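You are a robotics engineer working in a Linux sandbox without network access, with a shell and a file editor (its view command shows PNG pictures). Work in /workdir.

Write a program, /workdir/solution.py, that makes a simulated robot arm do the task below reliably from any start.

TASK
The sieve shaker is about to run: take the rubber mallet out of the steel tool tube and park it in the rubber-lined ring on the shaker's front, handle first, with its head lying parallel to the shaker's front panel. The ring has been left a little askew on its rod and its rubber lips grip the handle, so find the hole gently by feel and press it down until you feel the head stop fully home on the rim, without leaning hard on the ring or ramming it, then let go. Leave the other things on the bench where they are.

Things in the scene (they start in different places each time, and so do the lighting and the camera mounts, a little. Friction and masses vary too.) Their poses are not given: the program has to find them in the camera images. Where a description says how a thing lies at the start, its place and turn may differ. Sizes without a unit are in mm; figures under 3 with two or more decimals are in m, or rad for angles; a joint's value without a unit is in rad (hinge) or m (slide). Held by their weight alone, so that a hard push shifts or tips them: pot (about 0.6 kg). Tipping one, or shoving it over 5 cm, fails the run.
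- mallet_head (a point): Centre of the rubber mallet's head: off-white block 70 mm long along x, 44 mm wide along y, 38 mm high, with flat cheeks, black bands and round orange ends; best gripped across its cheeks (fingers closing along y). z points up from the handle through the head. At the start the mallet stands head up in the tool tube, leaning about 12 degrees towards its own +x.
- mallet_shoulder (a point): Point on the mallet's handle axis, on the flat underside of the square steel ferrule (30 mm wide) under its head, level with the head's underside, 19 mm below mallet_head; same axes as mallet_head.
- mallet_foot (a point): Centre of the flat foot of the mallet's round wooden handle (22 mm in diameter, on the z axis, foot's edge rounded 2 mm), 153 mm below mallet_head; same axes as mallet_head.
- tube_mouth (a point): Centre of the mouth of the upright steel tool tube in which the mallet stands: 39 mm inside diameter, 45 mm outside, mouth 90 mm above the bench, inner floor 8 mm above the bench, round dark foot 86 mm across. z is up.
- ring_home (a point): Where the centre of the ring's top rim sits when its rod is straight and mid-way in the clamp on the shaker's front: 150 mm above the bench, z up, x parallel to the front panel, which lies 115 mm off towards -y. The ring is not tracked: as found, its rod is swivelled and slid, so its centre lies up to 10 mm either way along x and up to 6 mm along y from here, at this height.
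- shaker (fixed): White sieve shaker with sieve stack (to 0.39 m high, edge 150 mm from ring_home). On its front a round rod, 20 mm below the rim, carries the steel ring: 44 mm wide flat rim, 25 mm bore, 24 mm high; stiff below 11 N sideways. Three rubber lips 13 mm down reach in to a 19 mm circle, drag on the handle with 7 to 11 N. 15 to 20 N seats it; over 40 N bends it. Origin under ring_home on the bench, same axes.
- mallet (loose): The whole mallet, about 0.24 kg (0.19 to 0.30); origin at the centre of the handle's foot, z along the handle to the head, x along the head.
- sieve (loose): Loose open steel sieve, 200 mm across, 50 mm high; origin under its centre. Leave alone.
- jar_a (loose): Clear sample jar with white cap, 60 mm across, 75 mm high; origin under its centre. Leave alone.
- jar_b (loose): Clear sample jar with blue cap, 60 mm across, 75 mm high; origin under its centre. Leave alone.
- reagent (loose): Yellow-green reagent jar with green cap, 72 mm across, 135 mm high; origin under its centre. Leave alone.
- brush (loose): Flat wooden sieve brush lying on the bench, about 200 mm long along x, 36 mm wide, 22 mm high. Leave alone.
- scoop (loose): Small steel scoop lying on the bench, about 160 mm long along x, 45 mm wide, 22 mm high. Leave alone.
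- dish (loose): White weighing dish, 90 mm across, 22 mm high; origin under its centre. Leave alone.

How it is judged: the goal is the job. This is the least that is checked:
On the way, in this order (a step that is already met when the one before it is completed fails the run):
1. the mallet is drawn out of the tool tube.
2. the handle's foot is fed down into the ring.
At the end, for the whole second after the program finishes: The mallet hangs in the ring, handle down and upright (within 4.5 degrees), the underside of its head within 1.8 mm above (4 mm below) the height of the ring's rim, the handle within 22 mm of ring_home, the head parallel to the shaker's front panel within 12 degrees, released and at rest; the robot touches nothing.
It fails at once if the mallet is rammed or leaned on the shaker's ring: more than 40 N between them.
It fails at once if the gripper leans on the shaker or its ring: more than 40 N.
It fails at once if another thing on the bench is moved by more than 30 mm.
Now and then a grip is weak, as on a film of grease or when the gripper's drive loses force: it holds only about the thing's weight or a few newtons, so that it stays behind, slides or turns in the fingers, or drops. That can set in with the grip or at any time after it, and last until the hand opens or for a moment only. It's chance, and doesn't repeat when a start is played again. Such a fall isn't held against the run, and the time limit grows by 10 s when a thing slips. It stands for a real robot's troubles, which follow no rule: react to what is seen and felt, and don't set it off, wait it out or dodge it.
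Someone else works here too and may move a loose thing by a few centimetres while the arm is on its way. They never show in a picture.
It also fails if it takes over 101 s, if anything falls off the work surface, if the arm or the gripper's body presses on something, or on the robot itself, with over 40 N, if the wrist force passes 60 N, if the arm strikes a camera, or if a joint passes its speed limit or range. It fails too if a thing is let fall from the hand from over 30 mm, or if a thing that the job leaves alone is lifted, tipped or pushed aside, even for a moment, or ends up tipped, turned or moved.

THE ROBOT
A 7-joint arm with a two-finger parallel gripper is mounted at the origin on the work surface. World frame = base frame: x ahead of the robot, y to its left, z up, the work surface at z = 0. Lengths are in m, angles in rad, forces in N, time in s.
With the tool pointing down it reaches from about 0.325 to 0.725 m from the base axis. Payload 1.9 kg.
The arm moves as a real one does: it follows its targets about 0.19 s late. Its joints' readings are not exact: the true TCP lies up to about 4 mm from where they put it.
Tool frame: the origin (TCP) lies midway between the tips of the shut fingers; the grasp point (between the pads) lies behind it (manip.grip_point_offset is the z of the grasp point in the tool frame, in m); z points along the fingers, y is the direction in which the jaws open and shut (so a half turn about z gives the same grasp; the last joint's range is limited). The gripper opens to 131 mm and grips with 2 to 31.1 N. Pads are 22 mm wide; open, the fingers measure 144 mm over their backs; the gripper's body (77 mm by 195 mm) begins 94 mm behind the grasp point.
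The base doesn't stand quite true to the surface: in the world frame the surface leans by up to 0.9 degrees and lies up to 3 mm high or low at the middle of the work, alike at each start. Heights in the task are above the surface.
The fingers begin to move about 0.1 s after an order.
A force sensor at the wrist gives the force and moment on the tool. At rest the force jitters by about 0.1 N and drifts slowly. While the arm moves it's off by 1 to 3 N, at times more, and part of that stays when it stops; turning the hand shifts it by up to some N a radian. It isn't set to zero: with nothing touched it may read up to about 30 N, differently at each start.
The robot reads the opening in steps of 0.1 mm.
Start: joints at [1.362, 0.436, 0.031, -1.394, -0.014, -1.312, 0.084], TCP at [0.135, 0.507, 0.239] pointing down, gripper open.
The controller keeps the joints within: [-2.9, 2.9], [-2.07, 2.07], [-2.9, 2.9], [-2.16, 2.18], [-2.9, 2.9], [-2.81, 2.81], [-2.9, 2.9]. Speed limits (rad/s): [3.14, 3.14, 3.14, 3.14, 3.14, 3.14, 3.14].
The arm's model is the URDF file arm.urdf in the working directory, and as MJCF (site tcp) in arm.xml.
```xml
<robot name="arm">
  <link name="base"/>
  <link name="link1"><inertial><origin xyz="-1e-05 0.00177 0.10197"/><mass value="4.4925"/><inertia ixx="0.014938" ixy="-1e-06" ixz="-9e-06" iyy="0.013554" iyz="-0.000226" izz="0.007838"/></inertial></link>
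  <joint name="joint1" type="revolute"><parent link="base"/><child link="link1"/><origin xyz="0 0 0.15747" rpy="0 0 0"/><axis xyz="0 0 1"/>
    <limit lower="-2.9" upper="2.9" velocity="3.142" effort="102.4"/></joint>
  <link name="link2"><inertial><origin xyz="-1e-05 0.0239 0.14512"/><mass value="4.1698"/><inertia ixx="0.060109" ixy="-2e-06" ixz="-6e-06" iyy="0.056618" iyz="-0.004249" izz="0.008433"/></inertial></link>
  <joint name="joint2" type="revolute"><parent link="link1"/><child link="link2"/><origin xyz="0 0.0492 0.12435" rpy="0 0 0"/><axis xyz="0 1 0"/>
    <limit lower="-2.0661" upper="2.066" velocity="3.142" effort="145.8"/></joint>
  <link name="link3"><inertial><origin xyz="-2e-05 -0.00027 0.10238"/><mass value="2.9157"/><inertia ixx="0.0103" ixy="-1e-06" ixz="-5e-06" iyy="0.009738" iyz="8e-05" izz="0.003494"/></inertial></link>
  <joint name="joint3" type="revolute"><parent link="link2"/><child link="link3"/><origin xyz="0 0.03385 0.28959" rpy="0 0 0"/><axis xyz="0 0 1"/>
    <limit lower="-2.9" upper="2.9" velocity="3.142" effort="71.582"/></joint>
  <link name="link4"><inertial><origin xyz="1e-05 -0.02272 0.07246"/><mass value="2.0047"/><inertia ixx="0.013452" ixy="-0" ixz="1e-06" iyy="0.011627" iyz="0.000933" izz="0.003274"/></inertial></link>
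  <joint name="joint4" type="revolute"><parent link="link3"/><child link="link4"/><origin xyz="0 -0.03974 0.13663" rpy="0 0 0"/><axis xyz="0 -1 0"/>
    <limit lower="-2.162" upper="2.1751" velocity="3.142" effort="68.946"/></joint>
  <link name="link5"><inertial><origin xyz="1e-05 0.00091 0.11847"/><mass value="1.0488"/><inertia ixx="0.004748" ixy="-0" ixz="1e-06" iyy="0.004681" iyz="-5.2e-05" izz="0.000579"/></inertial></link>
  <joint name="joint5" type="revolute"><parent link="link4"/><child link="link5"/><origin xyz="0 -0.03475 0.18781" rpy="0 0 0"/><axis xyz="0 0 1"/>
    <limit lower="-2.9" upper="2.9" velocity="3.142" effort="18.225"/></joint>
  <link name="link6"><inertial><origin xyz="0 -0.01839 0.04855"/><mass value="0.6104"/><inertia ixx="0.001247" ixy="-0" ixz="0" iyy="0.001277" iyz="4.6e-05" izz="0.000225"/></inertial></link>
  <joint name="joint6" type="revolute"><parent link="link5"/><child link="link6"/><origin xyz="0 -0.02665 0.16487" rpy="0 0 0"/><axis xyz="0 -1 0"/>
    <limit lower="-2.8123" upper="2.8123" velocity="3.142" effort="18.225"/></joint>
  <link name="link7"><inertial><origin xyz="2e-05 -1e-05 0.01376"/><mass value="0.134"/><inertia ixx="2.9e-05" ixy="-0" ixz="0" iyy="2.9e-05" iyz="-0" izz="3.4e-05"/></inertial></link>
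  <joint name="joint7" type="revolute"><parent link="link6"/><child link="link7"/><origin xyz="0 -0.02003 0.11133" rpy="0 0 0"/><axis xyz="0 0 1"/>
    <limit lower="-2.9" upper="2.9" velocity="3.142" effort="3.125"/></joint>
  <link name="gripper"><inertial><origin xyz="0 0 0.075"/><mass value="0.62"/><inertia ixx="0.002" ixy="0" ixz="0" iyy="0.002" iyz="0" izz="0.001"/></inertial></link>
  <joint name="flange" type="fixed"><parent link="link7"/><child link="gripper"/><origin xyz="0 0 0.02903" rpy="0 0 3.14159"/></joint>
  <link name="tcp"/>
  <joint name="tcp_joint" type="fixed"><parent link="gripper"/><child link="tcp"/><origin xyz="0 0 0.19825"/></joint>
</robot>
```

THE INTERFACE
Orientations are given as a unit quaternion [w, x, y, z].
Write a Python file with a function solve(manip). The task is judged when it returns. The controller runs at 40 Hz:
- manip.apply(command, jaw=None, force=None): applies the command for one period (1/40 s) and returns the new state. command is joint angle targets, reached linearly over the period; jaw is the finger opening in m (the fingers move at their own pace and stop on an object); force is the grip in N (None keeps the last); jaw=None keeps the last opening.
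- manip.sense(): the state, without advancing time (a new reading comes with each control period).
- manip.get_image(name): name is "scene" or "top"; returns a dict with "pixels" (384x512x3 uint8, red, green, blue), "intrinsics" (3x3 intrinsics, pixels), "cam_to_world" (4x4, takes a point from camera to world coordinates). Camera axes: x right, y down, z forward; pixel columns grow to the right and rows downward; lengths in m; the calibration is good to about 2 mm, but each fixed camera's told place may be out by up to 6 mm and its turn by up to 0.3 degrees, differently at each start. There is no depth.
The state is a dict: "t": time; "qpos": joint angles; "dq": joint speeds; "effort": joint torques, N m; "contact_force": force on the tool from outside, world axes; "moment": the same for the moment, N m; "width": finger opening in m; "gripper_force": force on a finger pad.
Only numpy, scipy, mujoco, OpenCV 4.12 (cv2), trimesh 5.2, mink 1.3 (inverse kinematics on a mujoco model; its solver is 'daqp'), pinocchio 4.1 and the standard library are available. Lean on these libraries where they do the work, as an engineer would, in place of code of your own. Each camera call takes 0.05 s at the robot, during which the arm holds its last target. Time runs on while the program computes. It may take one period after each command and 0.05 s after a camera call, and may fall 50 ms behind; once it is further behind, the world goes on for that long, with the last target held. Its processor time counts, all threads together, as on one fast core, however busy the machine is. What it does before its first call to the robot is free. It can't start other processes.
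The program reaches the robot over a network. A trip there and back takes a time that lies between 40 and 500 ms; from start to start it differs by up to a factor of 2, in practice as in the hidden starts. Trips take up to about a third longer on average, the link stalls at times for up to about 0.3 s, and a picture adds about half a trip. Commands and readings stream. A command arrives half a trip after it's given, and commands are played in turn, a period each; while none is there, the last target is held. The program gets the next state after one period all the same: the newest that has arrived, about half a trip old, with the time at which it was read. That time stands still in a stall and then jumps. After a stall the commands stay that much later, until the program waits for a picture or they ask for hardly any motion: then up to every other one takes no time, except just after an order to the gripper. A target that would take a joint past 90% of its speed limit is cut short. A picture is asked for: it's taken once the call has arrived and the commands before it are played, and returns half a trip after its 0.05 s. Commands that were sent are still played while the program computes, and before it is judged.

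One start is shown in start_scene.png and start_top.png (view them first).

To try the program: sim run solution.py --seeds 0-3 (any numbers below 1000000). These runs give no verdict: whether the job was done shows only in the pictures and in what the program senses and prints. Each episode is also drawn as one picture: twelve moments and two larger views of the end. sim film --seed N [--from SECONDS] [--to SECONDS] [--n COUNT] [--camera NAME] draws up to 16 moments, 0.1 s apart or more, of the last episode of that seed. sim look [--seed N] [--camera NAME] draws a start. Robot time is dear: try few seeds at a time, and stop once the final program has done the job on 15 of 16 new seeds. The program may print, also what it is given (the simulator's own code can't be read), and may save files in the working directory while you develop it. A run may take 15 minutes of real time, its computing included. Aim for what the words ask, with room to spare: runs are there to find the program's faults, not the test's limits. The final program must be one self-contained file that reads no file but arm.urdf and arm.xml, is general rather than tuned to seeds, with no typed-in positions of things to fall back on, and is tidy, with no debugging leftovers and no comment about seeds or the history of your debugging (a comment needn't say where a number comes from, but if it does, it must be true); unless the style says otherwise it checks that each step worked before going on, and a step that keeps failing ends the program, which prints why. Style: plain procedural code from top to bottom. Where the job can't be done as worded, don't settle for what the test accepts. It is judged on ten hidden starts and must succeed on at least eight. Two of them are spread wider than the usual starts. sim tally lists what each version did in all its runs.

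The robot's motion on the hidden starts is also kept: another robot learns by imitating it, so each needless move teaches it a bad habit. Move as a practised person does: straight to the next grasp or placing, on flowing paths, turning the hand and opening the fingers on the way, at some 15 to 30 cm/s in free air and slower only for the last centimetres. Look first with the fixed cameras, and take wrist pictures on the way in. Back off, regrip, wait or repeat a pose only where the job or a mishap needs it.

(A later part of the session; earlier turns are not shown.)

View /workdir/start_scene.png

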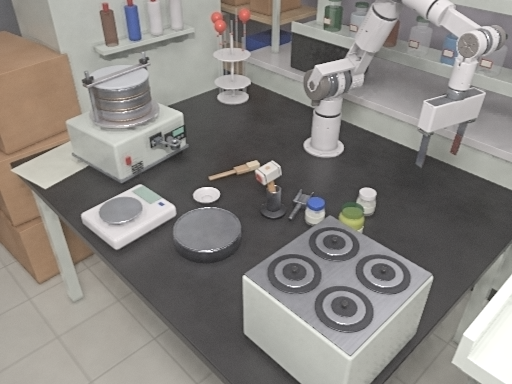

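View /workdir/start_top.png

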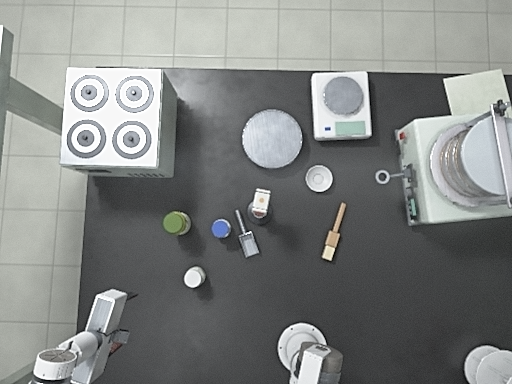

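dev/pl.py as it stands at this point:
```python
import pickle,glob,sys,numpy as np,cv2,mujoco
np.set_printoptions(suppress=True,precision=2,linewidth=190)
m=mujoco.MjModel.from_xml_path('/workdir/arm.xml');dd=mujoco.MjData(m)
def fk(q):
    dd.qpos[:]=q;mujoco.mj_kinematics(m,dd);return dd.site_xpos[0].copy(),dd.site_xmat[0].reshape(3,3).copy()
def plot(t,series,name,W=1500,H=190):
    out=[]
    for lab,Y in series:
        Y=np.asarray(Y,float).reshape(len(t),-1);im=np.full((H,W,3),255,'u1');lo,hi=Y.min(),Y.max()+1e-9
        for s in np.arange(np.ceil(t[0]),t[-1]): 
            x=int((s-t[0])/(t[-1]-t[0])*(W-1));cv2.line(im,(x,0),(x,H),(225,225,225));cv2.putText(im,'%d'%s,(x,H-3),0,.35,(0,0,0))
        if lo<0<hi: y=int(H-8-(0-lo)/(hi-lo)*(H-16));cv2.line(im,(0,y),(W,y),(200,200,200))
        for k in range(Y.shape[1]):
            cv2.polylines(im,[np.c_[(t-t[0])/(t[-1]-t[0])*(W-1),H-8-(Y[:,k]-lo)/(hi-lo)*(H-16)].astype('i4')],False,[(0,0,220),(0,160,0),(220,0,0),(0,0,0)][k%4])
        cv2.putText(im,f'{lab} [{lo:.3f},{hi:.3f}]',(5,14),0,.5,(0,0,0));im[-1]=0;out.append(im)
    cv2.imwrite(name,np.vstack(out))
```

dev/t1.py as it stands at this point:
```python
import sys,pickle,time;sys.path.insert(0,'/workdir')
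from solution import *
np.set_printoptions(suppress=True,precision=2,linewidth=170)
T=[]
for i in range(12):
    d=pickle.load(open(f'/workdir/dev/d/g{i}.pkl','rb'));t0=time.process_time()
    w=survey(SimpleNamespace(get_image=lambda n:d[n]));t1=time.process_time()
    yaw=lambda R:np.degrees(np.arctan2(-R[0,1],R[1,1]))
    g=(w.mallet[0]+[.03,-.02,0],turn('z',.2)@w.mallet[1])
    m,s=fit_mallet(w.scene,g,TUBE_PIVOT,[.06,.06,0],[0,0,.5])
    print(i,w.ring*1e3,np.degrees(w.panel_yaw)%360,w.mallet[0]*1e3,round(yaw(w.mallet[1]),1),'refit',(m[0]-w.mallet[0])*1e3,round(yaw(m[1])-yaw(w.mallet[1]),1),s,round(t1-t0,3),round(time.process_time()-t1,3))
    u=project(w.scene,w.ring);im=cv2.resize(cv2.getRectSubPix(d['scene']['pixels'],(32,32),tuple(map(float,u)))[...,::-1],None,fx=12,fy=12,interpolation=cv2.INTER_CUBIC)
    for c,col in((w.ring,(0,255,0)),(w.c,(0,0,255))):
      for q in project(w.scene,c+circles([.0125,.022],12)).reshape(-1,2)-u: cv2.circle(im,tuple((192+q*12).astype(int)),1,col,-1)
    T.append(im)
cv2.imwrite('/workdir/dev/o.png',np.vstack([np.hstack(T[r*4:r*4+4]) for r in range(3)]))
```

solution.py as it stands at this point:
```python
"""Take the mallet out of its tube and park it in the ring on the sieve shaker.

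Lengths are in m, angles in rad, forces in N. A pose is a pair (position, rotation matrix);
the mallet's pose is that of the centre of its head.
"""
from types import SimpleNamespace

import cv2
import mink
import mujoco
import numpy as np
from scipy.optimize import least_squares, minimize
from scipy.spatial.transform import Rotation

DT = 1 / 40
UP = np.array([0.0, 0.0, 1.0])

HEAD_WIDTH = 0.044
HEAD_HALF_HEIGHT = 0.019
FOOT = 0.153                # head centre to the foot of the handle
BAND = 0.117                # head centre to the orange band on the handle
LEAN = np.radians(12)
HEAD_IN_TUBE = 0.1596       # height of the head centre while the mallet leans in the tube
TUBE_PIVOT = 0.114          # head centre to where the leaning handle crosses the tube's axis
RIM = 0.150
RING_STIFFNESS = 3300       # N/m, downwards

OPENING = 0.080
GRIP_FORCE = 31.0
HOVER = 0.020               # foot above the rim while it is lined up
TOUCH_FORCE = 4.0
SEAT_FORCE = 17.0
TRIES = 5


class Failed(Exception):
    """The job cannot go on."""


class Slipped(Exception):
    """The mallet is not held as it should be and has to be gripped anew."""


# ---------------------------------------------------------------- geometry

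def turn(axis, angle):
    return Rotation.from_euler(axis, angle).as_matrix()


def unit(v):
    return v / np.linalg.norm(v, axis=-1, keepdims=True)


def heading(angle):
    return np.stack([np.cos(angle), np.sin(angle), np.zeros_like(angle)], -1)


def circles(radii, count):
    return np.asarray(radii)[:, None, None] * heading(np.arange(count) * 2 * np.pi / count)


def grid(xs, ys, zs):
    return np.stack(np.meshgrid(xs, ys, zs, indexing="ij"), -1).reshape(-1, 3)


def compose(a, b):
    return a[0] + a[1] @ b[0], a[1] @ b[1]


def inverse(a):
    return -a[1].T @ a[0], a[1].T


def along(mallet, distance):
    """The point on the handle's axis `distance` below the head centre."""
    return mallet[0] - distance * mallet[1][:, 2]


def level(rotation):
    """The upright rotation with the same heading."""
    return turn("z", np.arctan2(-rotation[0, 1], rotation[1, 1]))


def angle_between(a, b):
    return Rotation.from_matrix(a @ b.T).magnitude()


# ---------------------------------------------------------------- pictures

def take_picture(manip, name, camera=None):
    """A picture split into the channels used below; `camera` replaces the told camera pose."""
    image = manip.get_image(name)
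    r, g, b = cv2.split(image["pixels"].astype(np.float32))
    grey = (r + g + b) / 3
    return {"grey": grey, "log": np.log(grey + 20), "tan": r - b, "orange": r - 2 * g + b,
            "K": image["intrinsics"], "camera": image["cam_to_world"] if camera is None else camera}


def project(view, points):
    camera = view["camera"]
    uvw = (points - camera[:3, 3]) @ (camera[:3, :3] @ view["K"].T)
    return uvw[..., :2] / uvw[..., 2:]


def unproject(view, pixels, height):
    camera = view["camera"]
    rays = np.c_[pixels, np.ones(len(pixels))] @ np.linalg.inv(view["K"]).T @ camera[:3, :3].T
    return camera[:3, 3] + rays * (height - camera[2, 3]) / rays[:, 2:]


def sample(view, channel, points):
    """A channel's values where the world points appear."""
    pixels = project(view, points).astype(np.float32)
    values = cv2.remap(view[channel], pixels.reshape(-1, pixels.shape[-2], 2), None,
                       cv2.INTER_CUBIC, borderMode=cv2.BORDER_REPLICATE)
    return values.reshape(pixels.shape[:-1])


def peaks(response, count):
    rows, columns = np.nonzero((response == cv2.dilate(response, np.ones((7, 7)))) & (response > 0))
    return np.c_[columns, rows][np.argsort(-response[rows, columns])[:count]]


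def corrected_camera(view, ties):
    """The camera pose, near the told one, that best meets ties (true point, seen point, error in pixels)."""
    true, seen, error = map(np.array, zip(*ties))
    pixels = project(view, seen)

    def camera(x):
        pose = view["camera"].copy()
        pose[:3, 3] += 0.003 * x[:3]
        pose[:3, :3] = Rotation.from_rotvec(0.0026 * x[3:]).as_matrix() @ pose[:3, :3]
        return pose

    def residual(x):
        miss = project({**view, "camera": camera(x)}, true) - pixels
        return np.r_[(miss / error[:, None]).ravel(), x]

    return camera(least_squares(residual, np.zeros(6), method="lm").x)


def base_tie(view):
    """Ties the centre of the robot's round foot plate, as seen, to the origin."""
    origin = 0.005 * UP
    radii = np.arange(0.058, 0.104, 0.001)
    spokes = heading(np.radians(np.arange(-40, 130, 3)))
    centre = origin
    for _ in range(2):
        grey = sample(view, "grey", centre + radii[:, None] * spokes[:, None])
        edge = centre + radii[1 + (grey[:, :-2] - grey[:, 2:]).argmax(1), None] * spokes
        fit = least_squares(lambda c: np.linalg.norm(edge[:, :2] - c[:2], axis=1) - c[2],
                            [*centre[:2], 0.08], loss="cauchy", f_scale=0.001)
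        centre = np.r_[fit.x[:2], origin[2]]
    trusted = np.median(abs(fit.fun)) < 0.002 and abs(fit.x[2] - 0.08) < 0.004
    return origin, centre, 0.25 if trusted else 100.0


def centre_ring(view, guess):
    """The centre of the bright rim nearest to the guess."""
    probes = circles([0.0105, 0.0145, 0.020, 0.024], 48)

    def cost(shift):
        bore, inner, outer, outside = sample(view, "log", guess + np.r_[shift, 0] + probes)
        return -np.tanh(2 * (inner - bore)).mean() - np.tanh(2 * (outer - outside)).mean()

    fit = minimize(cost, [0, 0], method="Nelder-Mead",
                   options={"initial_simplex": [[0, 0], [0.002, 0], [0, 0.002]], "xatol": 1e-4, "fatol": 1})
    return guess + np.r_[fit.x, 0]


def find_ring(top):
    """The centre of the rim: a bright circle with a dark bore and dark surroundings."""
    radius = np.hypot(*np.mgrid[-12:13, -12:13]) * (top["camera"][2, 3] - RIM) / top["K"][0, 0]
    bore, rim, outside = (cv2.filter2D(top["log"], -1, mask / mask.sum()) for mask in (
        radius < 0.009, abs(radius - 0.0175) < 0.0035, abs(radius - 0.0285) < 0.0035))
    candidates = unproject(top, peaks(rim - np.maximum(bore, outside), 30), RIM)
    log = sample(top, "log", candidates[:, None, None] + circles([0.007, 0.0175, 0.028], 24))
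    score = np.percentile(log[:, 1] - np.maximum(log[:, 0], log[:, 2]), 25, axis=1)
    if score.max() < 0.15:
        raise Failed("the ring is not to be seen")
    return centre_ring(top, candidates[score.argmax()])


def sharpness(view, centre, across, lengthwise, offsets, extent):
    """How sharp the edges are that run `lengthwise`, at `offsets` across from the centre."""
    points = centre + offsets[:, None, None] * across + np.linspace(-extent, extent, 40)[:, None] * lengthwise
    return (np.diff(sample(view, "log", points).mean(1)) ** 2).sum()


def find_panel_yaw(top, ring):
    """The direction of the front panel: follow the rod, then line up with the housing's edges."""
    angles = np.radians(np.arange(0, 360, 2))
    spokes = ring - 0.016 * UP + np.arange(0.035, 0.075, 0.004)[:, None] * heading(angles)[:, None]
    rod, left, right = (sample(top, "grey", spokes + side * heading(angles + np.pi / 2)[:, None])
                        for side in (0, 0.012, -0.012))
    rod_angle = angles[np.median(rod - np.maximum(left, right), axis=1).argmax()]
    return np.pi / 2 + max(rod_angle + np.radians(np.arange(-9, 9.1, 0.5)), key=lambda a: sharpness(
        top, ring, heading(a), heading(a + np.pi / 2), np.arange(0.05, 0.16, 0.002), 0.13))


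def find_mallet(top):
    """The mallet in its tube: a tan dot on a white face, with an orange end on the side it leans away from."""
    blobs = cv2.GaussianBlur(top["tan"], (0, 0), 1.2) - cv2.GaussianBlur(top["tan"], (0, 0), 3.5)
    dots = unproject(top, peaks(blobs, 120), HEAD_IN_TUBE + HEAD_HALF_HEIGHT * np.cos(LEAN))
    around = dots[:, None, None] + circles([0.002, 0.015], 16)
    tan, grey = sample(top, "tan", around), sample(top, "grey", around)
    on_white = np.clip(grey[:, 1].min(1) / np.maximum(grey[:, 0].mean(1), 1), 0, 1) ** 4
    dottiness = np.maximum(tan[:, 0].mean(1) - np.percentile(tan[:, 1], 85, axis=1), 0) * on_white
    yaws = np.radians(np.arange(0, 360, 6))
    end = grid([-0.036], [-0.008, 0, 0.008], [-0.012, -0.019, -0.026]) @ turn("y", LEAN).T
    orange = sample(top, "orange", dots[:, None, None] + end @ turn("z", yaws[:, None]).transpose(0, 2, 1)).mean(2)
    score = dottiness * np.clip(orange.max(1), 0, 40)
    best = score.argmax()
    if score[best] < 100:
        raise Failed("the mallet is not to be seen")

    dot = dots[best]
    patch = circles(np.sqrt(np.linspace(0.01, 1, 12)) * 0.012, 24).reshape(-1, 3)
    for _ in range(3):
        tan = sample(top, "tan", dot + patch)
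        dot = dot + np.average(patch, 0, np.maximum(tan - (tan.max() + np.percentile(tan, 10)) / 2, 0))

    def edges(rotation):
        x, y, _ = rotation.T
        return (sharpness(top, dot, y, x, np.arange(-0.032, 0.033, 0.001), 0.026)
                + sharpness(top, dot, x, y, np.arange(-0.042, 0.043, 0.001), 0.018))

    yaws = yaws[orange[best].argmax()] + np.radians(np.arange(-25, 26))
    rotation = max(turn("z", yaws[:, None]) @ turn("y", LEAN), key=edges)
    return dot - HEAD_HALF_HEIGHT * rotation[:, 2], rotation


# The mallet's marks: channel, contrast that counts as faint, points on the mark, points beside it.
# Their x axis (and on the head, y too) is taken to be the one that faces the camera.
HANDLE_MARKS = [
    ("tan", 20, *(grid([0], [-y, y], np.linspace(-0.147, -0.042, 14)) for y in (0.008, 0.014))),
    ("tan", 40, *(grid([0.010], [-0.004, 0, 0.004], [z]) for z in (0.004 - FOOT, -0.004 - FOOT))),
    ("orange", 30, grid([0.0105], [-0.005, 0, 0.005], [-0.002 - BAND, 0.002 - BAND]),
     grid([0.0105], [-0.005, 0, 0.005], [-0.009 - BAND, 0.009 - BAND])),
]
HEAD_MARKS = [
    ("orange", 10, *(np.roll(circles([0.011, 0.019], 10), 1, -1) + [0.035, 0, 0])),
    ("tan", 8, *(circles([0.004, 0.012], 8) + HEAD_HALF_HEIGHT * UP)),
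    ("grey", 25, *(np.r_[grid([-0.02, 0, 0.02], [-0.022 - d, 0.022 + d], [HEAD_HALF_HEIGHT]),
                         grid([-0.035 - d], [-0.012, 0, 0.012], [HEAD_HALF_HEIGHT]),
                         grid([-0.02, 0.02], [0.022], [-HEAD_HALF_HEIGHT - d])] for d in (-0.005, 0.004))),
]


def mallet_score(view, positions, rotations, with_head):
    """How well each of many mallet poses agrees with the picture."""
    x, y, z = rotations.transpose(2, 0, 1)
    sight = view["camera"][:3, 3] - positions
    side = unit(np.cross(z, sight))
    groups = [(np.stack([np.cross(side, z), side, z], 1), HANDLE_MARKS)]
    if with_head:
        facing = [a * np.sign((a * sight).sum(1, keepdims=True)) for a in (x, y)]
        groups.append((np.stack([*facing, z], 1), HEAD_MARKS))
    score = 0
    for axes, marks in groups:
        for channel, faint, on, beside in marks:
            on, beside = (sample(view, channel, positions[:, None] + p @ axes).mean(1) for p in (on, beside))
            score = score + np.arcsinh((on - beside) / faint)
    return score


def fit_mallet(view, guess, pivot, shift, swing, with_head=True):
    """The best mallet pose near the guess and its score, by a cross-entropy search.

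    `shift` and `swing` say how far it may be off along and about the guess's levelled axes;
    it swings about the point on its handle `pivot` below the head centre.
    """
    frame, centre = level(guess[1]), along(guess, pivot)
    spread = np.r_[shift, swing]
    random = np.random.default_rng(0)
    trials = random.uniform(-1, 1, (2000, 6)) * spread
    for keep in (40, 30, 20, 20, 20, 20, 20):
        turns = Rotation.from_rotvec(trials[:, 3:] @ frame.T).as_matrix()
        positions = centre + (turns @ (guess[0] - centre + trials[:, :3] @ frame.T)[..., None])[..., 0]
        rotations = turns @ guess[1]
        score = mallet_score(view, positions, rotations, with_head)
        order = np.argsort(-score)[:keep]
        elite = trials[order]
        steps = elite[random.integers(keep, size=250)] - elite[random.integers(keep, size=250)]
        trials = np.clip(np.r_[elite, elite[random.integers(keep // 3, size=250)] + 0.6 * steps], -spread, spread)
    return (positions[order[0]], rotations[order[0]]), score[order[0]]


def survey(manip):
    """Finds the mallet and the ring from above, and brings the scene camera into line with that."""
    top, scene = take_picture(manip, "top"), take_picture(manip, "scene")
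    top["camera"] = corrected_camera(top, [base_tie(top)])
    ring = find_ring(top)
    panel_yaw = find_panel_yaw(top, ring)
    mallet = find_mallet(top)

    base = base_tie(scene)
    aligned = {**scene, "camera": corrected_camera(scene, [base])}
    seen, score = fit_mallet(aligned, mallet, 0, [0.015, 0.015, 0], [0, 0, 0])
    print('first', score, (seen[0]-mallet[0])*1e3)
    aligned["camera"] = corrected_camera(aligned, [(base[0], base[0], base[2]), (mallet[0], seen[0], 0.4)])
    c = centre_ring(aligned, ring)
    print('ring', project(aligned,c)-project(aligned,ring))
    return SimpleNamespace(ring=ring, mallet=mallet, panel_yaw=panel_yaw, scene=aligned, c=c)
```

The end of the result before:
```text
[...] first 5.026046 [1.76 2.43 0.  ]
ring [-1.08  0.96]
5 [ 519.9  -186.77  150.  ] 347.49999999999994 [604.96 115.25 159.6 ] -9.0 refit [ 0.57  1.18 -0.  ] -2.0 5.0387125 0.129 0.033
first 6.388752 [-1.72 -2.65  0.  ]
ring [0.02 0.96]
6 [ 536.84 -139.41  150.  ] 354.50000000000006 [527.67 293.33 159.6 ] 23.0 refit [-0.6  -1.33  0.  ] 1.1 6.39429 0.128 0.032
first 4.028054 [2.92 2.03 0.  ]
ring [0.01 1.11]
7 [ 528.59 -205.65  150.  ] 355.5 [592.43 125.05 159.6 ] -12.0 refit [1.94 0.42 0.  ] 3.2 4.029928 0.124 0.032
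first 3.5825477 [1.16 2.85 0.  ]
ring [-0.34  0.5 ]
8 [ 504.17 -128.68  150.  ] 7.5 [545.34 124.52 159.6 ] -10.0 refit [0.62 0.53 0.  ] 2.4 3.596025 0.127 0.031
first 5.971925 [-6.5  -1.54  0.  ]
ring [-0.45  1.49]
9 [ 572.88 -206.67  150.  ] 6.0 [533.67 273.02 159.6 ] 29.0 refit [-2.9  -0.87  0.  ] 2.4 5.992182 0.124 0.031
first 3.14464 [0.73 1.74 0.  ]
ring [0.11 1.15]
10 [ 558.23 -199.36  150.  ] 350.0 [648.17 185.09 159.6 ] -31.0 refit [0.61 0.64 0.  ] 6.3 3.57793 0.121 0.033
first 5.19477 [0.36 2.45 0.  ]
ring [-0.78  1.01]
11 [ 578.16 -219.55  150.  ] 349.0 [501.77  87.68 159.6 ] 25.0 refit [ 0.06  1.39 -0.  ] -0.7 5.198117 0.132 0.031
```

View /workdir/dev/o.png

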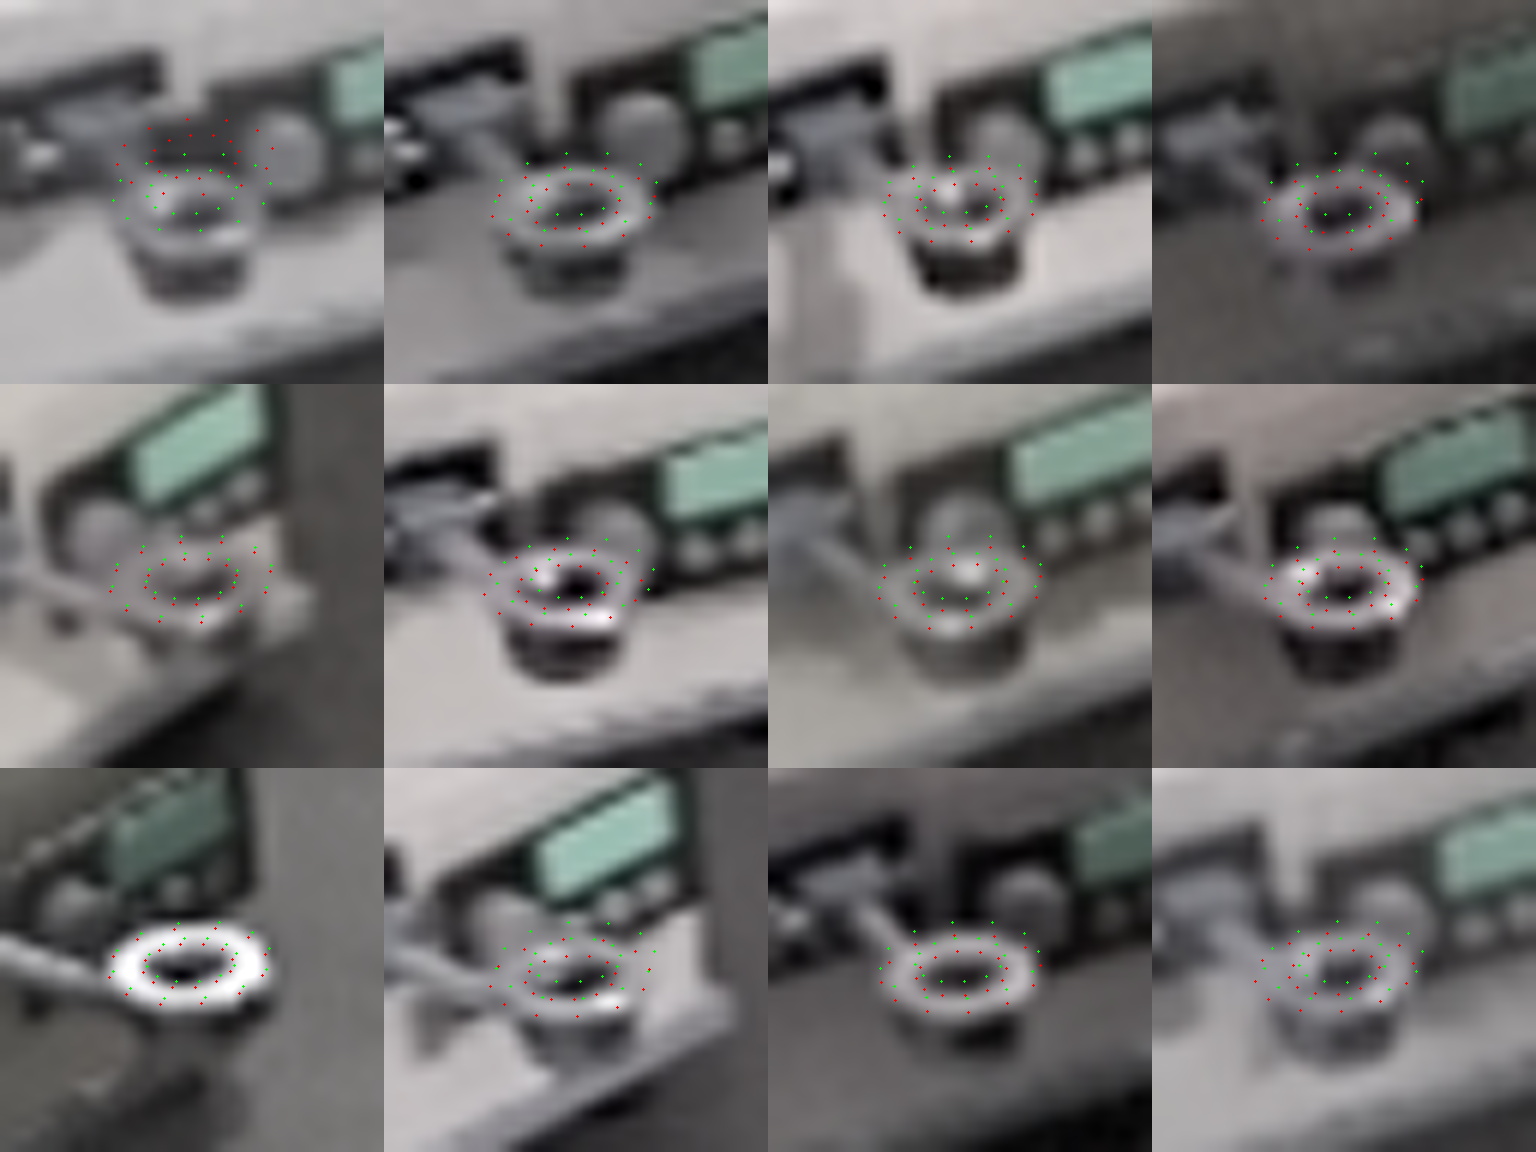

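```bash
cd /workdir; cat > dev/t2.py <<'E'
import sys,pickle,time;sys.path.insert(0,'/workdir')
from solution import *
np.set_printoptions(suppress=True,precision=2,linewidth=170)
def tri(a,pa,b,pb):
    oa,ob=a['camera'][:3,3],b['camera'][:3,3]
    s=np.linalg.lstsq(np.c_[pa-oa,ob-pb],ob-oa,rcond=None)[0];A=oa+s[0]*(pa-oa);B=ob+s[1]*(pb-ob);return (A+B)/2,(B-A)@unit(np.cross(pa-oa,pb-ob))
rows=[]
for i in range(12):
    d=pickle.load(open(f'/workdir/dev/d/g{i}.pkl','rb'));M=SimpleNamespace(get_image=lambda n:d[n])
    top,sc=take_picture(M,'top'),take_picture(M,'scene')
    for v in(top,sc): v['camera']=corrected_camera(v,[base_tie(v)])
    r=find_ring(top);r2=centre_ring(sc,r-.004*UP);m=find_mallet(top);m2,_=fit_mallet(sc,m,0,[.015,.015,0],[0,0,0])
    (a,ea),(b,eb)=tri(top,r,sc,r2),tri(top,m[0],sc,m2[0]);print(i,a*1e3,round(ea*1e3,1),b*1e3,round(eb*1e3,1))
    rows+=[(a[0]-.55,a[1],1,a[2]-.15),(b[0]-.55,b[1],1,b[2]-.1596)]
R=np.array(rows);f=least_squares(lambda p:R[:,:3]@p-R[:,3],np.zeros(3),loss='cauchy',f_scale=.002);print(f.x*1e3,f.fun*1e3)
E
python dev/t2.py
```

```text
0 [ 551.67 -212.59  144.  ] 2.6 [492.86 284.16 163.1 ] 2.0
1 [ 541.54 -182.09  144.06] 0.4 [471.46 108.8  157.68] 0.0
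2 [ 501.57 -204.1   146.95] 1.7 [452.58 216.28 162.59] 2.0
3 [ 575.55 -189.21  141.98] 2.1 [535.45 187.62 157.1 ] 2.7
4 [ 558.97 -148.45  149.12] 1.2 [580.92 162.69 161.97] 2.5
5 [ 521.54 -189.55  143.99] -2.4 [605.16 115.39 157.7 ] 0.6
6 [ 537.19 -140.    147.44] 0.2 [527.66 292.71 161.56] -0.9
7 [ 529.03 -207.23  144.06] 0.6 [593.05 124.82 157.23] -0.6
8 [ 504.49 -129.49  146.85] -0.0 [545.11 124.95 157.92] 1.3
9 [ 573.15 -207.52  145.62] 1.4 [532.08 273.76 163.42] 3.1
10 [ 558.57 -200.48  144.4 ] 1.5 [648.17 185.39 158.49] 0.7
11 [ 579.41 -221.65  144.61] -1.1 [501.34  88.17 158.41] 1.5
[-16.04  14.72  -2.47] [ 0.37 -0.88  0.92  2.31 -1.65 -0.71  2.35  3.02 -3.92 -2.94  1.2   0.24 -1.77  0.23  0.75  1.04 -0.5   1.12 -1.52 -1.97  0.04 -0.21 -0.82  0.8 ]
```

```bash
cd /workdir; python - <<'E'
s=open('solution.py').read()
s=s[:s.index('def survey(manip):')]
s=s.replace('''def circles(radii''','''def bench_height(point):
    """The bench leans a little in the robot's frame; triangulated with the two cameras."""
    return -0.002 + 0.013 * point[1]


def circles(radii''')
s=s.replace('''    rays = np.c_[pixels, np.ones(len(pixels))] @ np.linalg.inv(view["K"]).T @ camera[:3, :3].T
    return camera[:3, 3] + rays * (height - camera[2, 3]) / rays[:, 2:]
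''','''    rays = np.c_[pixels, np.ones(len(pixels))] @ np.linalg.inv(view["K"]).T @ camera[:3, :3].T
    drops = rays / rays[:, 2:]
    points = camera[:3, 3] + drops * (height - camera[2, 3])
    return points + drops * bench_height(points.T)[:, None]
''').replace('''def unproject(view, pixels, height):
''','''def unproject(view, pixels, height):
    """The points seen at the pixels that lie at a height above the bench."""
''')
s=s.replace('''        return -np.tanh(2 * (inner - bore)).mean() - np.tanh(2 * (outer - outside)).mean()

    fit = minimize(cost, [0, 0], method="Nelder-Mead",
''','''        return -np.tanh(2 * (inner - bore)).mean() - np.tanh(2 * (outer - outside)).mean()

    fit = minimize(cost, [0, 0], method="Nelder-Mead", bounds=[(-0.007, 0.007)] * 2,
''')
s+='''def survey(manip):
    """Finds the mallet and the ring from above, and brings the scene camera into line with that."""
    top, scene = take_picture(manip, "top"), take_picture(manip, "scene")
    top["camera"] = corrected_camera(top, [base_tie(top)])
    ring = find_ring(top)
    mallet = find_mallet(top)

    ties = [base_tie(scene)]
    view = {**scene, "camera": corrected_camera(scene, ties)}
    seen, score = fit_mallet(view, mallet, 0, [0.015, 0.015, 0], [0, 0, 0])
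    if score < SEEN:
        raise Failed("the two cameras do not agree on the mallet")
    ties.append((mallet[0], project(view, seen[0]), 0.4))
    view["camera"] = corrected_camera(scene, ties)
    ties.append((ring, project(view, centre_ring(view, ring)), 0.3))
    return SimpleNamespace(ring=ring, panel_yaw=find_panel_yaw(top, ring), mallet=mallet,
                           camera=corrected_camera(scene, ties))


# ---------------------------------------------------------------- moving the arm

def connect():
    """The arm's model and the inverse kinematics that go with it."""
    model = mujoco.MjModel.from_xml_path("arm.xml")
    posture = mink.PostureTask(model, 0.01 * np.array([0, 0, 1, 0, 1, 0, 0]))
    posture.set_target(np.zeros(7))
    return SimpleNamespace(
        commanded=mink.Configuration(model), measured=mink.Configuration(model),
        tasks=[mink.FrameTask("tcp", "site", position_cost=1, orientation_cost=0.5), posture],
        limits=[mink.ConfigurationLimit(model), mink.VelocityLimit(model, {f"joint{i}": 1.1 for i in range(1, 8)})],
        forces=deque(maxlen=8))


def hand(arm):
    """The tool's pose as last read."""
    arm.measured.update(arm.state["qpos"])
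    pose = arm.measured.get_transform_frame_to_world("tcp", "site")
    return pose.translation(), pose.rotation().as_matrix()


def step(arm, pose, jaw=None):
    """Commands a tool pose for one period."""
    arm.tasks[0].set_target(mink.SE3.from_rotation_and_translation(mink.SO3.from_matrix(pose[1]), pose[0]))
    for _ in range(2):
        velocity = mink.solve_ik(arm.commanded, arm.tasks, DT, "daqp", damping=1e-4, limits=arm.limits)
        arm.commanded.integrate_inplace(velocity, DT)
    arm.pose = pose
    arm.state = arm.manip.apply(arm.commanded.q, jaw, None if jaw is None else GRIP_FORCE)
    arm.forces.append(arm.state["contact_force"])


def wait(arm, seconds, until=lambda: False):
    for _ in range(round(seconds / DT)):
        if until():
            return
        step(arm, arm.pose)


def arrived(arm):
    return np.linalg.norm(hand(arm)[0] - arm.pose[0]) < 0.002


def check_hold(arm):
    if abs(arm.state["width"] - HEAD_WIDTH) > 0.004:
        raise Slipped(f"the fingers are {arm.state['width'] * 1000:.0f} mm apart, not on the head's cheeks")


def duration(a, b):
    """The time for a smooth move between two poses."""
    return max(0.6, 1.875 * np.linalg.norm(a[0] - b[0]) / PEAK_SPEED, 1.3 * angle_between(a[1], b[1]))


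def glide(arm, legs, jaw=None, holding=False):
    """Plays overlapping minimum-jerk legs (start, duration, tool pose) as one flowing move."""
    poses = [arm.pose] + [pose for _, _, pose in legs]
    for t in DT * np.arange(1, np.ceil(max(start + span for start, span, _ in legs) / DT) + 1):
        position, rotation = poses[0]
        for (start, span, _), a, b in zip(legs, poses, poses[1:]):
            u = np.clip((t - start) / span, 0, 1)
            share = u ** 3 * (10 - 15 * u + 6 * u * u)
            position = position + share * (b[0] - a[0])
            rotation = Rotation.from_rotvec(share * Rotation.from_matrix(b[1] @ a[1].T).as_rotvec()).as_matrix() @ rotation
        step(arm, (position, rotation), jaw)
        jaw = None
        if holding:
            check_hold(arm)


def look(arm, world):
    view = take_picture(arm.manip, "scene", world.camera)
    arm.state = arm.manip.sense()
    return view


# ---------------------------------------------------------------- the job

def grasp_pose(arm, mallet):
    """The tool across the head's cheeks, pointing as nearly down as they allow."""
    y = mallet[1][:, 1] * np.sign(mallet[1][:, 1] @ arm.jaw_axis)
    z = unit(y * y[2] - UP)
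    return mallet[0] + 0.002 * UP - arm.manip.grip_point_offset * z, np.c_[np.cross(y, z), y, z]


def backed_off(pose, distance=0.055):
    return pose[0] - distance * pose[1][:, 2], pose[1]


def tool_for(mallet, held):
    return compose(mallet, inverse(held))


def approach(arm, world):
    """Brings the open hand over the mallet and looks again, in case it has been moved meanwhile."""
    mallet = world.mallet
    above = backed_off(grasp_pose(arm, mallet))
    span = duration(arm.pose, above)
    glide(arm, [(0, span, backed_off(above, 0.025)), (span - 0.8, 0.9, above)], jaw=OPENING)
    seen, score = fit_mallet(look(arm, world), mallet, TUBE_PIVOT, [0.06, 0.06, 0], [0, 0, 0.5])
    print('recheck', score, (seen[0]-mallet[0])*1e3, np.degrees(angle_between(seen[1], mallet[1])))
    if score < SEEN:
        raise Failed("the mallet is no longer where it was")
    if np.linalg.norm(seen[0] - mallet[0]) > 0.006 or angle_between(seen[1], mallet[1]) > 0.2:
        print("The mallet has been moved.")
        return seen
    return mallet


def grip(arm, mallet):
    """Comes down on the head and closes; returns the mallet's pose in the tool frame."""
    goal = grasp_pose(arm, mallet)
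    above = backed_off(goal, max((goal[0] - arm.pose[0]) @ goal[1][:, 2], 0))
    span = duration(arm.pose, above)
    sidestep = np.linalg.norm(above[0] - arm.pose[0]) > 0.008 or angle_between(above[1], arm.pose[1]) > 0.15
    glide(arm, [(0, span, above), (0.6 * span if sidestep else 0, 0.7, goal)])
    step(arm, goal, jaw=0.0)
    wait(arm, 1.5, until=lambda: arm.state["gripper_force"] > 1 and arm.state["width"] < HEAD_WIDTH + 0.002)
    wait(arm, 0.05)
    check_hold(arm)
    return compose(inverse(hand(arm)), mallet)


def upright(world, mallet, foot):
    """The mallet upright with its foot at a point and its head along the panel, turned the short way."""
    half_turn = np.pi * (mallet[1][:, 0] @ heading(world.panel_yaw) < 0)
    return foot + FOOT * UP, turn("z", world.panel_yaw + half_turn)


def carry(arm, world, held):
    """Rights the mallet while drawing it out of the tube, and swings it over the ring."""
    mallet = compose(arm.pose, held)
    goal = upright(world, mallet, world.ring + HOVER * UP)
    top = goal[0] + 0.012 * UP
    x, y, _ = world.tube
    righted = tool_for((np.array([x, y, mallet[0][2] + 0.015]), level(mallet[1])), held)
    drawn = tool_for((np.array([x, y, top[2]]), level(mallet[1])), held)
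    over = tool_for((top, goal[1]), held)
    span = duration(drawn, over)
    glide(arm, [(0, 0.8, righted), (0.1, 1.2, drawn), (0.8, span, over), (span + 0.1, 0.8, tool_for(goal, held))],
          holding=True)


def measure_hold(arm, world, held):
    """Where the mallet really sits in the hand, seen right next to the ring."""
    wait(arm, 0.2)
    view = look(arm, world)
    expected = compose(hand(arm), held)
    seen, score = fit_mallet(view, expected, 0, [0.025, 0, 0.04], [0, 0.45, 0])
    if score < SEEN:
        raise Slipped("the mallet is not to be seen in the hand")
    seen, _ = fit_mallet(view, seen, FOOT, [0.005, 0, 0.005], [0, 0.05, 0], with_head=False)
    # One camera leaves the distance open. The fit has the head midway between the fingers; unless it
    # has slid, its height is known about as well, so the two share what is left over.
    sight = unit(along(seen, FOOT) - view["camera"][:3, 3])
    rise = seen[0][2] - expected[0][2]
    print('hold', score, (along(seen,FOOT)-along(expected,FOOT))*1e3, 'pitch', np.degrees(Rotation.from_matrix(expected[1].T@seen[1]).as_rotvec()))
    if abs(rise) < 0.007:
        seen = seen[0] - sight * rise * sight[2] / (sight[2] ** 2 + (sight @ seen[1][:, 1]) ** 2), seen[1]
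    return compose(inverse(hand(arm)), seen)


def felt(arm, held, zero):
    """The force on the mallet, and where its foot would be if the ring did not give under that force."""
    force = np.mean(list(arm.forces)[-3:], 0) - zero
    return force, along(compose(hand(arm), held), FOOT) + force[2] / RING_STIFFNESS * UP


def give_way(force, free):
    """One period's sideways step that eases the side load above `free`."""
    side = force * [1, 1, 0]
    load = max(np.linalg.norm(side), free)
    return side / load * min(0.0006 * (load - free), 0.004) * DT


def search_path(first):
    """Offsets, a period apart: out along `first` and back past the middle, then a widening spiral."""
    angles = np.arctan2(-first[1], -first[0]) + np.arange(0, 6 * np.pi, 0.1)
    spiral = np.linspace(0.004, 0.016, len(angles))[:, None] * heading(angles)
    corners = np.r_[[0 * first, 0.008 * first, -0.008 * first], spiral]
    lengths = np.r_[0, np.cumsum(np.linalg.norm(np.diff(corners, axis=0), axis=1))]
    return np.column_stack([np.interp(np.arange(0, lengths[-1], SEARCH_SPEED * DT), lengths, c) for c in corners.T])


def feed(arm, world, held, zero):
    """Lowers the foot gently into the bore; if it lands on the rim, slides it about until it drops in."""
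    goal = upright(world, compose(arm.pose, held), world.ring + 0.005 * UP)
    lined_up = tool_for((goal[0] + (HOVER - 0.005) * UP, goal[1]), held)
    span = duration(arm.pose, lined_up)
    glide(arm, [(0, span, lined_up), (span - 0.5, 0.6, tool_for(goal, held))], holding=True)

    aim, rim, path, progress = goal[0] - FOOT * UP, None, np.zeros((1, 3)), 0
    for _ in range(round(30 / DT)):
        check_hold(arm)
        force, foot = felt(arm, held, zero)
        if foot[2] < (world.ring[2] - 0.007 if rim is None else rim - 0.003):
            print('in', arm.state['t'], progress, (aim+path[progress]-world.ring)*1e3)
            return
        if force[2] > 0.6 * TOUCH_FORCE:
            if rim is None:
                # Meeting the rim early means the foot is lower, and so farther from the camera, than it seemed.
                rim = foot[2]
                print('rim', arm.state['t'], (rim-world.ring[2])*1e3)
                towards_camera = unit((world.camera[:3, 3] - world.ring) * [1, 1, 0])
                path = search_path(towards_camera if rim > world.ring[2] else -towards_camera)
            if np.linalg.norm(force[:2]) < 4:
                progress += 1
            if progress == len(path):
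                break
        # The command never leads the foot by more than the ring can give under a light load.
        lead = TOUCH_FORCE / RING_STIFFNESS + 0.0015 * np.clip(1.5 - force[2], 0, 1)
        aim = aim + give_way(force, 3.0) + UP * np.clip(foot[2] - lead - aim[2], -0.01 * DT, 0.01 * DT)
        step(arm, tool_for((aim + path[progress] + FOOT * UP, goal[1]), held))
    raise Failed("the ring's bore was not found")


def press(arm, world, held, zero):
    """Pushes the handle through the lips, briskly in mid-way, until the head stops on the rim."""
    position, rotation = compose(arm.pose, held)
    home = world.ring[2] + HEAD_HALF_HEIGHT
    speed, effort, pressed = 0.0, SEAT_FORCE + 3, 0
    for _ in range(round(20 / DT)):
        check_hold(arm)
        force, foot = felt(arm, held, zero)
        head, depth = foot[2] + FOOT, world.ring[2] - foot[2]
        pressed = pressed + 1 if force[2] > SEAT_FORCE else 0
        if pressed >= 4 and head < home + 0.008:
            print('seat', arm.state['t'], force, (compose(hand(arm), held)[0]-world.ring)*1e3, (head-home)*1e3)
            return force[2]
        if head < home - 0.008 or (depth > 0.026 and max(f[2] for f in arm.forces) - zero[2] < 5):
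            raise Slipped("the fingers slide down over the head")
        if force[2] > SEAT_FORCE - 4:
            effort = min(effort + 3 * DT, SEAT_FORCE + 8)
        gentle = np.clip((position[2] - head + effort / RING_STIFFNESS) / DT, 0, 0.015)
        brisk = min(5 * (position[2] - home - 0.004), 0.08) if depth > 0.018 and force[2] < SEAT_FORCE - 2 else 0
        speed = min(max(gentle, brisk), max(speed, 0.01) + 0.2 * DT)
        position = position + give_way(force, 1.5) - speed * DT * UP
        step(arm, tool_for((position, rotation), held))
    raise Failed("the handle is jammed in the ring")


def let_go(arm, load):
    """Takes the load off the ring, opens the hand and lifts it clear."""
    eased = arm.pose[0] + load / RING_STIFFNESS * UP, arm.pose[1]
    glide(arm, [(0, 0.3, eased)])
    step(arm, eased, jaw=OPENING)
    wait(arm, 0.25)
    glide(arm, [(0, 0.7, backed_off(eased, 0.07))])


def solve(manip):
    arm = connect()
    try:
        world = survey(manip)
        arm.manip, arm.state = manip, manip.sense()
        arm.commanded.update(arm.state["qpos"])
        arm.pose = hand(arm)
        arm.jaw_axis = turn("z", -1.2) @ arm.pose[1][:, 1]
        mallet = approach(arm, world)
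        world.tube = along(mallet, TUBE_PIVOT)
        held = grip(arm, mallet)
        carry(arm, world, held)
        held = measure_hold(arm, world, held)
        wait(arm, 0.1)
        zero = np.mean(arm.forces, 0)
        feed(arm, world, held, zero)
        load = press(arm, world, held, zero)
        home = compose(arm.pose, held)
        let_go(arm, load - 2)
        home = world.ring + HEAD_HALF_HEIGHT * UP, home[1]
        seen, score = fit_mallet(look(arm, world), home, HEAD_HALF_HEIGHT, [0, 0, 0.03], [0, 0.2, 0.4])
        print('final', score, (seen[0]-home[0])*1e3, np.degrees(Rotation.from_matrix(home[1].T@seen[1]).as_rotvec()))
    except (Failed, Slipped) as reason:
        print(f"Stopped: {reason}.")
'''
s=s.replace('from types','from collections import deque\nfrom types').replace('TRIES = 5','SEARCH_SPEED = 0.007\nPEAK_SPEED = 0.35\nSEEN = 2.0                  # least score at which a fitted mallet counts as seen\nTRIES = 5')
s=s.replace('SEAT_FORCE = 17.0','SEAT_FORCE = 16.0')
s=s.replace('''(true point, seen point, error in pixels)."""
    true, seen, error = map(np.array, zip(*ties))
    pixels = project(view, seen)
''','''(point, its pixel, error in pixels)."""
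    points, pixels, error = map(np.array, zip(*ties))
''').replace('camera(x)}, true)','camera(x)}, points)').replace('return origin, centre, 0.25','return origin, project(view, centre), 0.25')
open('solution.py','w').write(s)
E
cat > dev/wrap.py <<'E'
import pickle,time,sys,numpy as np
np.set_printoptions(suppress=True,precision=2,linewidth=170)
S={'__name__':'sol'};exec(compile(open('/workdir/solution.py').read(),'solution.py','exec'),S)
class Rec:
    def __init__(s,m): s.m=m;s.log=[];s.ims=[];s.grip_point_offset=m.grip_point_offset
    def apply(s,c,jaw=None,force=None):
        st=s.m.apply(c,jaw,force);f=sys._getframe(2)
        while f.f_code.co_name in('wait','glide','push'):f=f.f_back
        s.log.append((f.f_code.co_name,np.array(c),st));return st
    def sense(s): return s.m.sense()
    def get_image(s,n):
        im=s.m.get_image(n);s.ims.append((n,im,s.m.sense()));return im
def solve(manip):
    r=Rec(manip)
    try: S['solve'](r)
    finally:
        n='dev/r/%d.pkl'%(time.time_ns()//1000%10**11);print(n);pickle.dump((r.log,r.ims),open(n,'wb'))
E
cat > dev/v.py <<'E'
from pl import *
log,ims=pickle.load(open('/workdir/'+sys.argv[1],'rb'))
a,b=(float(x) for x in sys.argv[2:4]) if len(sys.argv)>2 else (0,999)
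F0=log[0][2]['contact_force'];M0=log[0][2]['moment']
last=None
for l in log:
    if l[0]!=last: print(l[0],l[2]['t'],end='; ');last=l[0]
log=[l for l in log if a<=l[2]['t']<=b]
if a>0:F0=log[0][2]['contact_force'];M0=log[0][2]['moment']
t=np.array([l[2]['t'] for l in log]);P=np.array([fk(l[1])[0] for l in log]);Q=np.array([fk(l[2]['qpos'])[0] for l in log]);F=np.array([l[2]['contact_force'] for l in log]);M=np.array([l[2]['moment'] for l in log])
plot(t,[('F',F-F0),('M',M-M0),('xy',np.c_[P[:,:2],Q[:,:2]]*1e3-np.tile(P[0,:2]*1e3,2)),('z',np.c_[P[:,2],Q[:,2]]),('v',np.linalg.norm(np.gradient(P,axis=0),axis=1)*40),('w,gf',[(l[2]['width']*300,l[2]['gripper_force']) for l in log])],'/workdir/dev/o.png')
E
mkdir -p dev/r; sim run dev/wrap.py --seeds 0-2
```

```text
seed 0: ran (33.67 s, 0.1 s of it while the program computed)
  peaks (forces smoothed over 0.04 s; joint_speed as a share of its limit): {'wrist_N': 11.2, 'joint_speed': 0.24}
  printed:
    recheck 5.01262 [-2.12 -0.86  0.  ] 0.8808314178071698
    hold 4.2934847 [-4.03  1.   -1.28] pitch [-0.    0.93 -0.  ]
    rim 11.5 -1.1814494117296237
    in 12.1667 25 [-2.37 -3.68 -3.27]
    Stopped: the handle is jammed in the ring.
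    dev/r/14003459891.pkl
seed 1: ran (34.09 s, 0.08 s of it while the program computed)
  peaks (forces smoothed over 0.04 s; joint_speed as a share of its limit): {'wrist_N': 12.19, 'joint_speed': 0.33}
  printed:
    recheck 3.8780346 [0.77 1.08 0.  ] 2.1344095426711966
    hold 4.4266777 [-4.43  0.86 -1.79] pitch [-0.    0.21 -0.  ]
    rim 11.7667 -2.1144472857987373
    in 12.55 30 [-2.95 -4.34 -4.2 ]
    Stopped: the handle is jammed in the ring.
    dev/r/14001752956.pkl
seed 2: ran (33.62 s, 0.08 s of it while the program computed)
  peaks (forces smoothed over 0.04 s; joint_speed as a share of its limit): {'wrist_N': 12.31, 'joint_speed': 0.38}
  printed:
    recheck 3.7489557 [-1.37 -0.79  0.  ] 3.8951698206001977
    hold 4.6685376 [-5.65  1.15 -0.39] pitch [-0.    1.03  0.  ]
    in 12.125 0 [ 0.   0.  -9.3]
    Stopped: the handle is jammed in the ring.
    dev/r/14000539941.pkl
seed 0 drawn, picture: /workdir/pics/film_16_0.png
seed 1 drawn, picture: /workdir/pics/film_16_1.png
seed 2 drawn, picture: /workdir/pics/film_16_2.png
3 run
```

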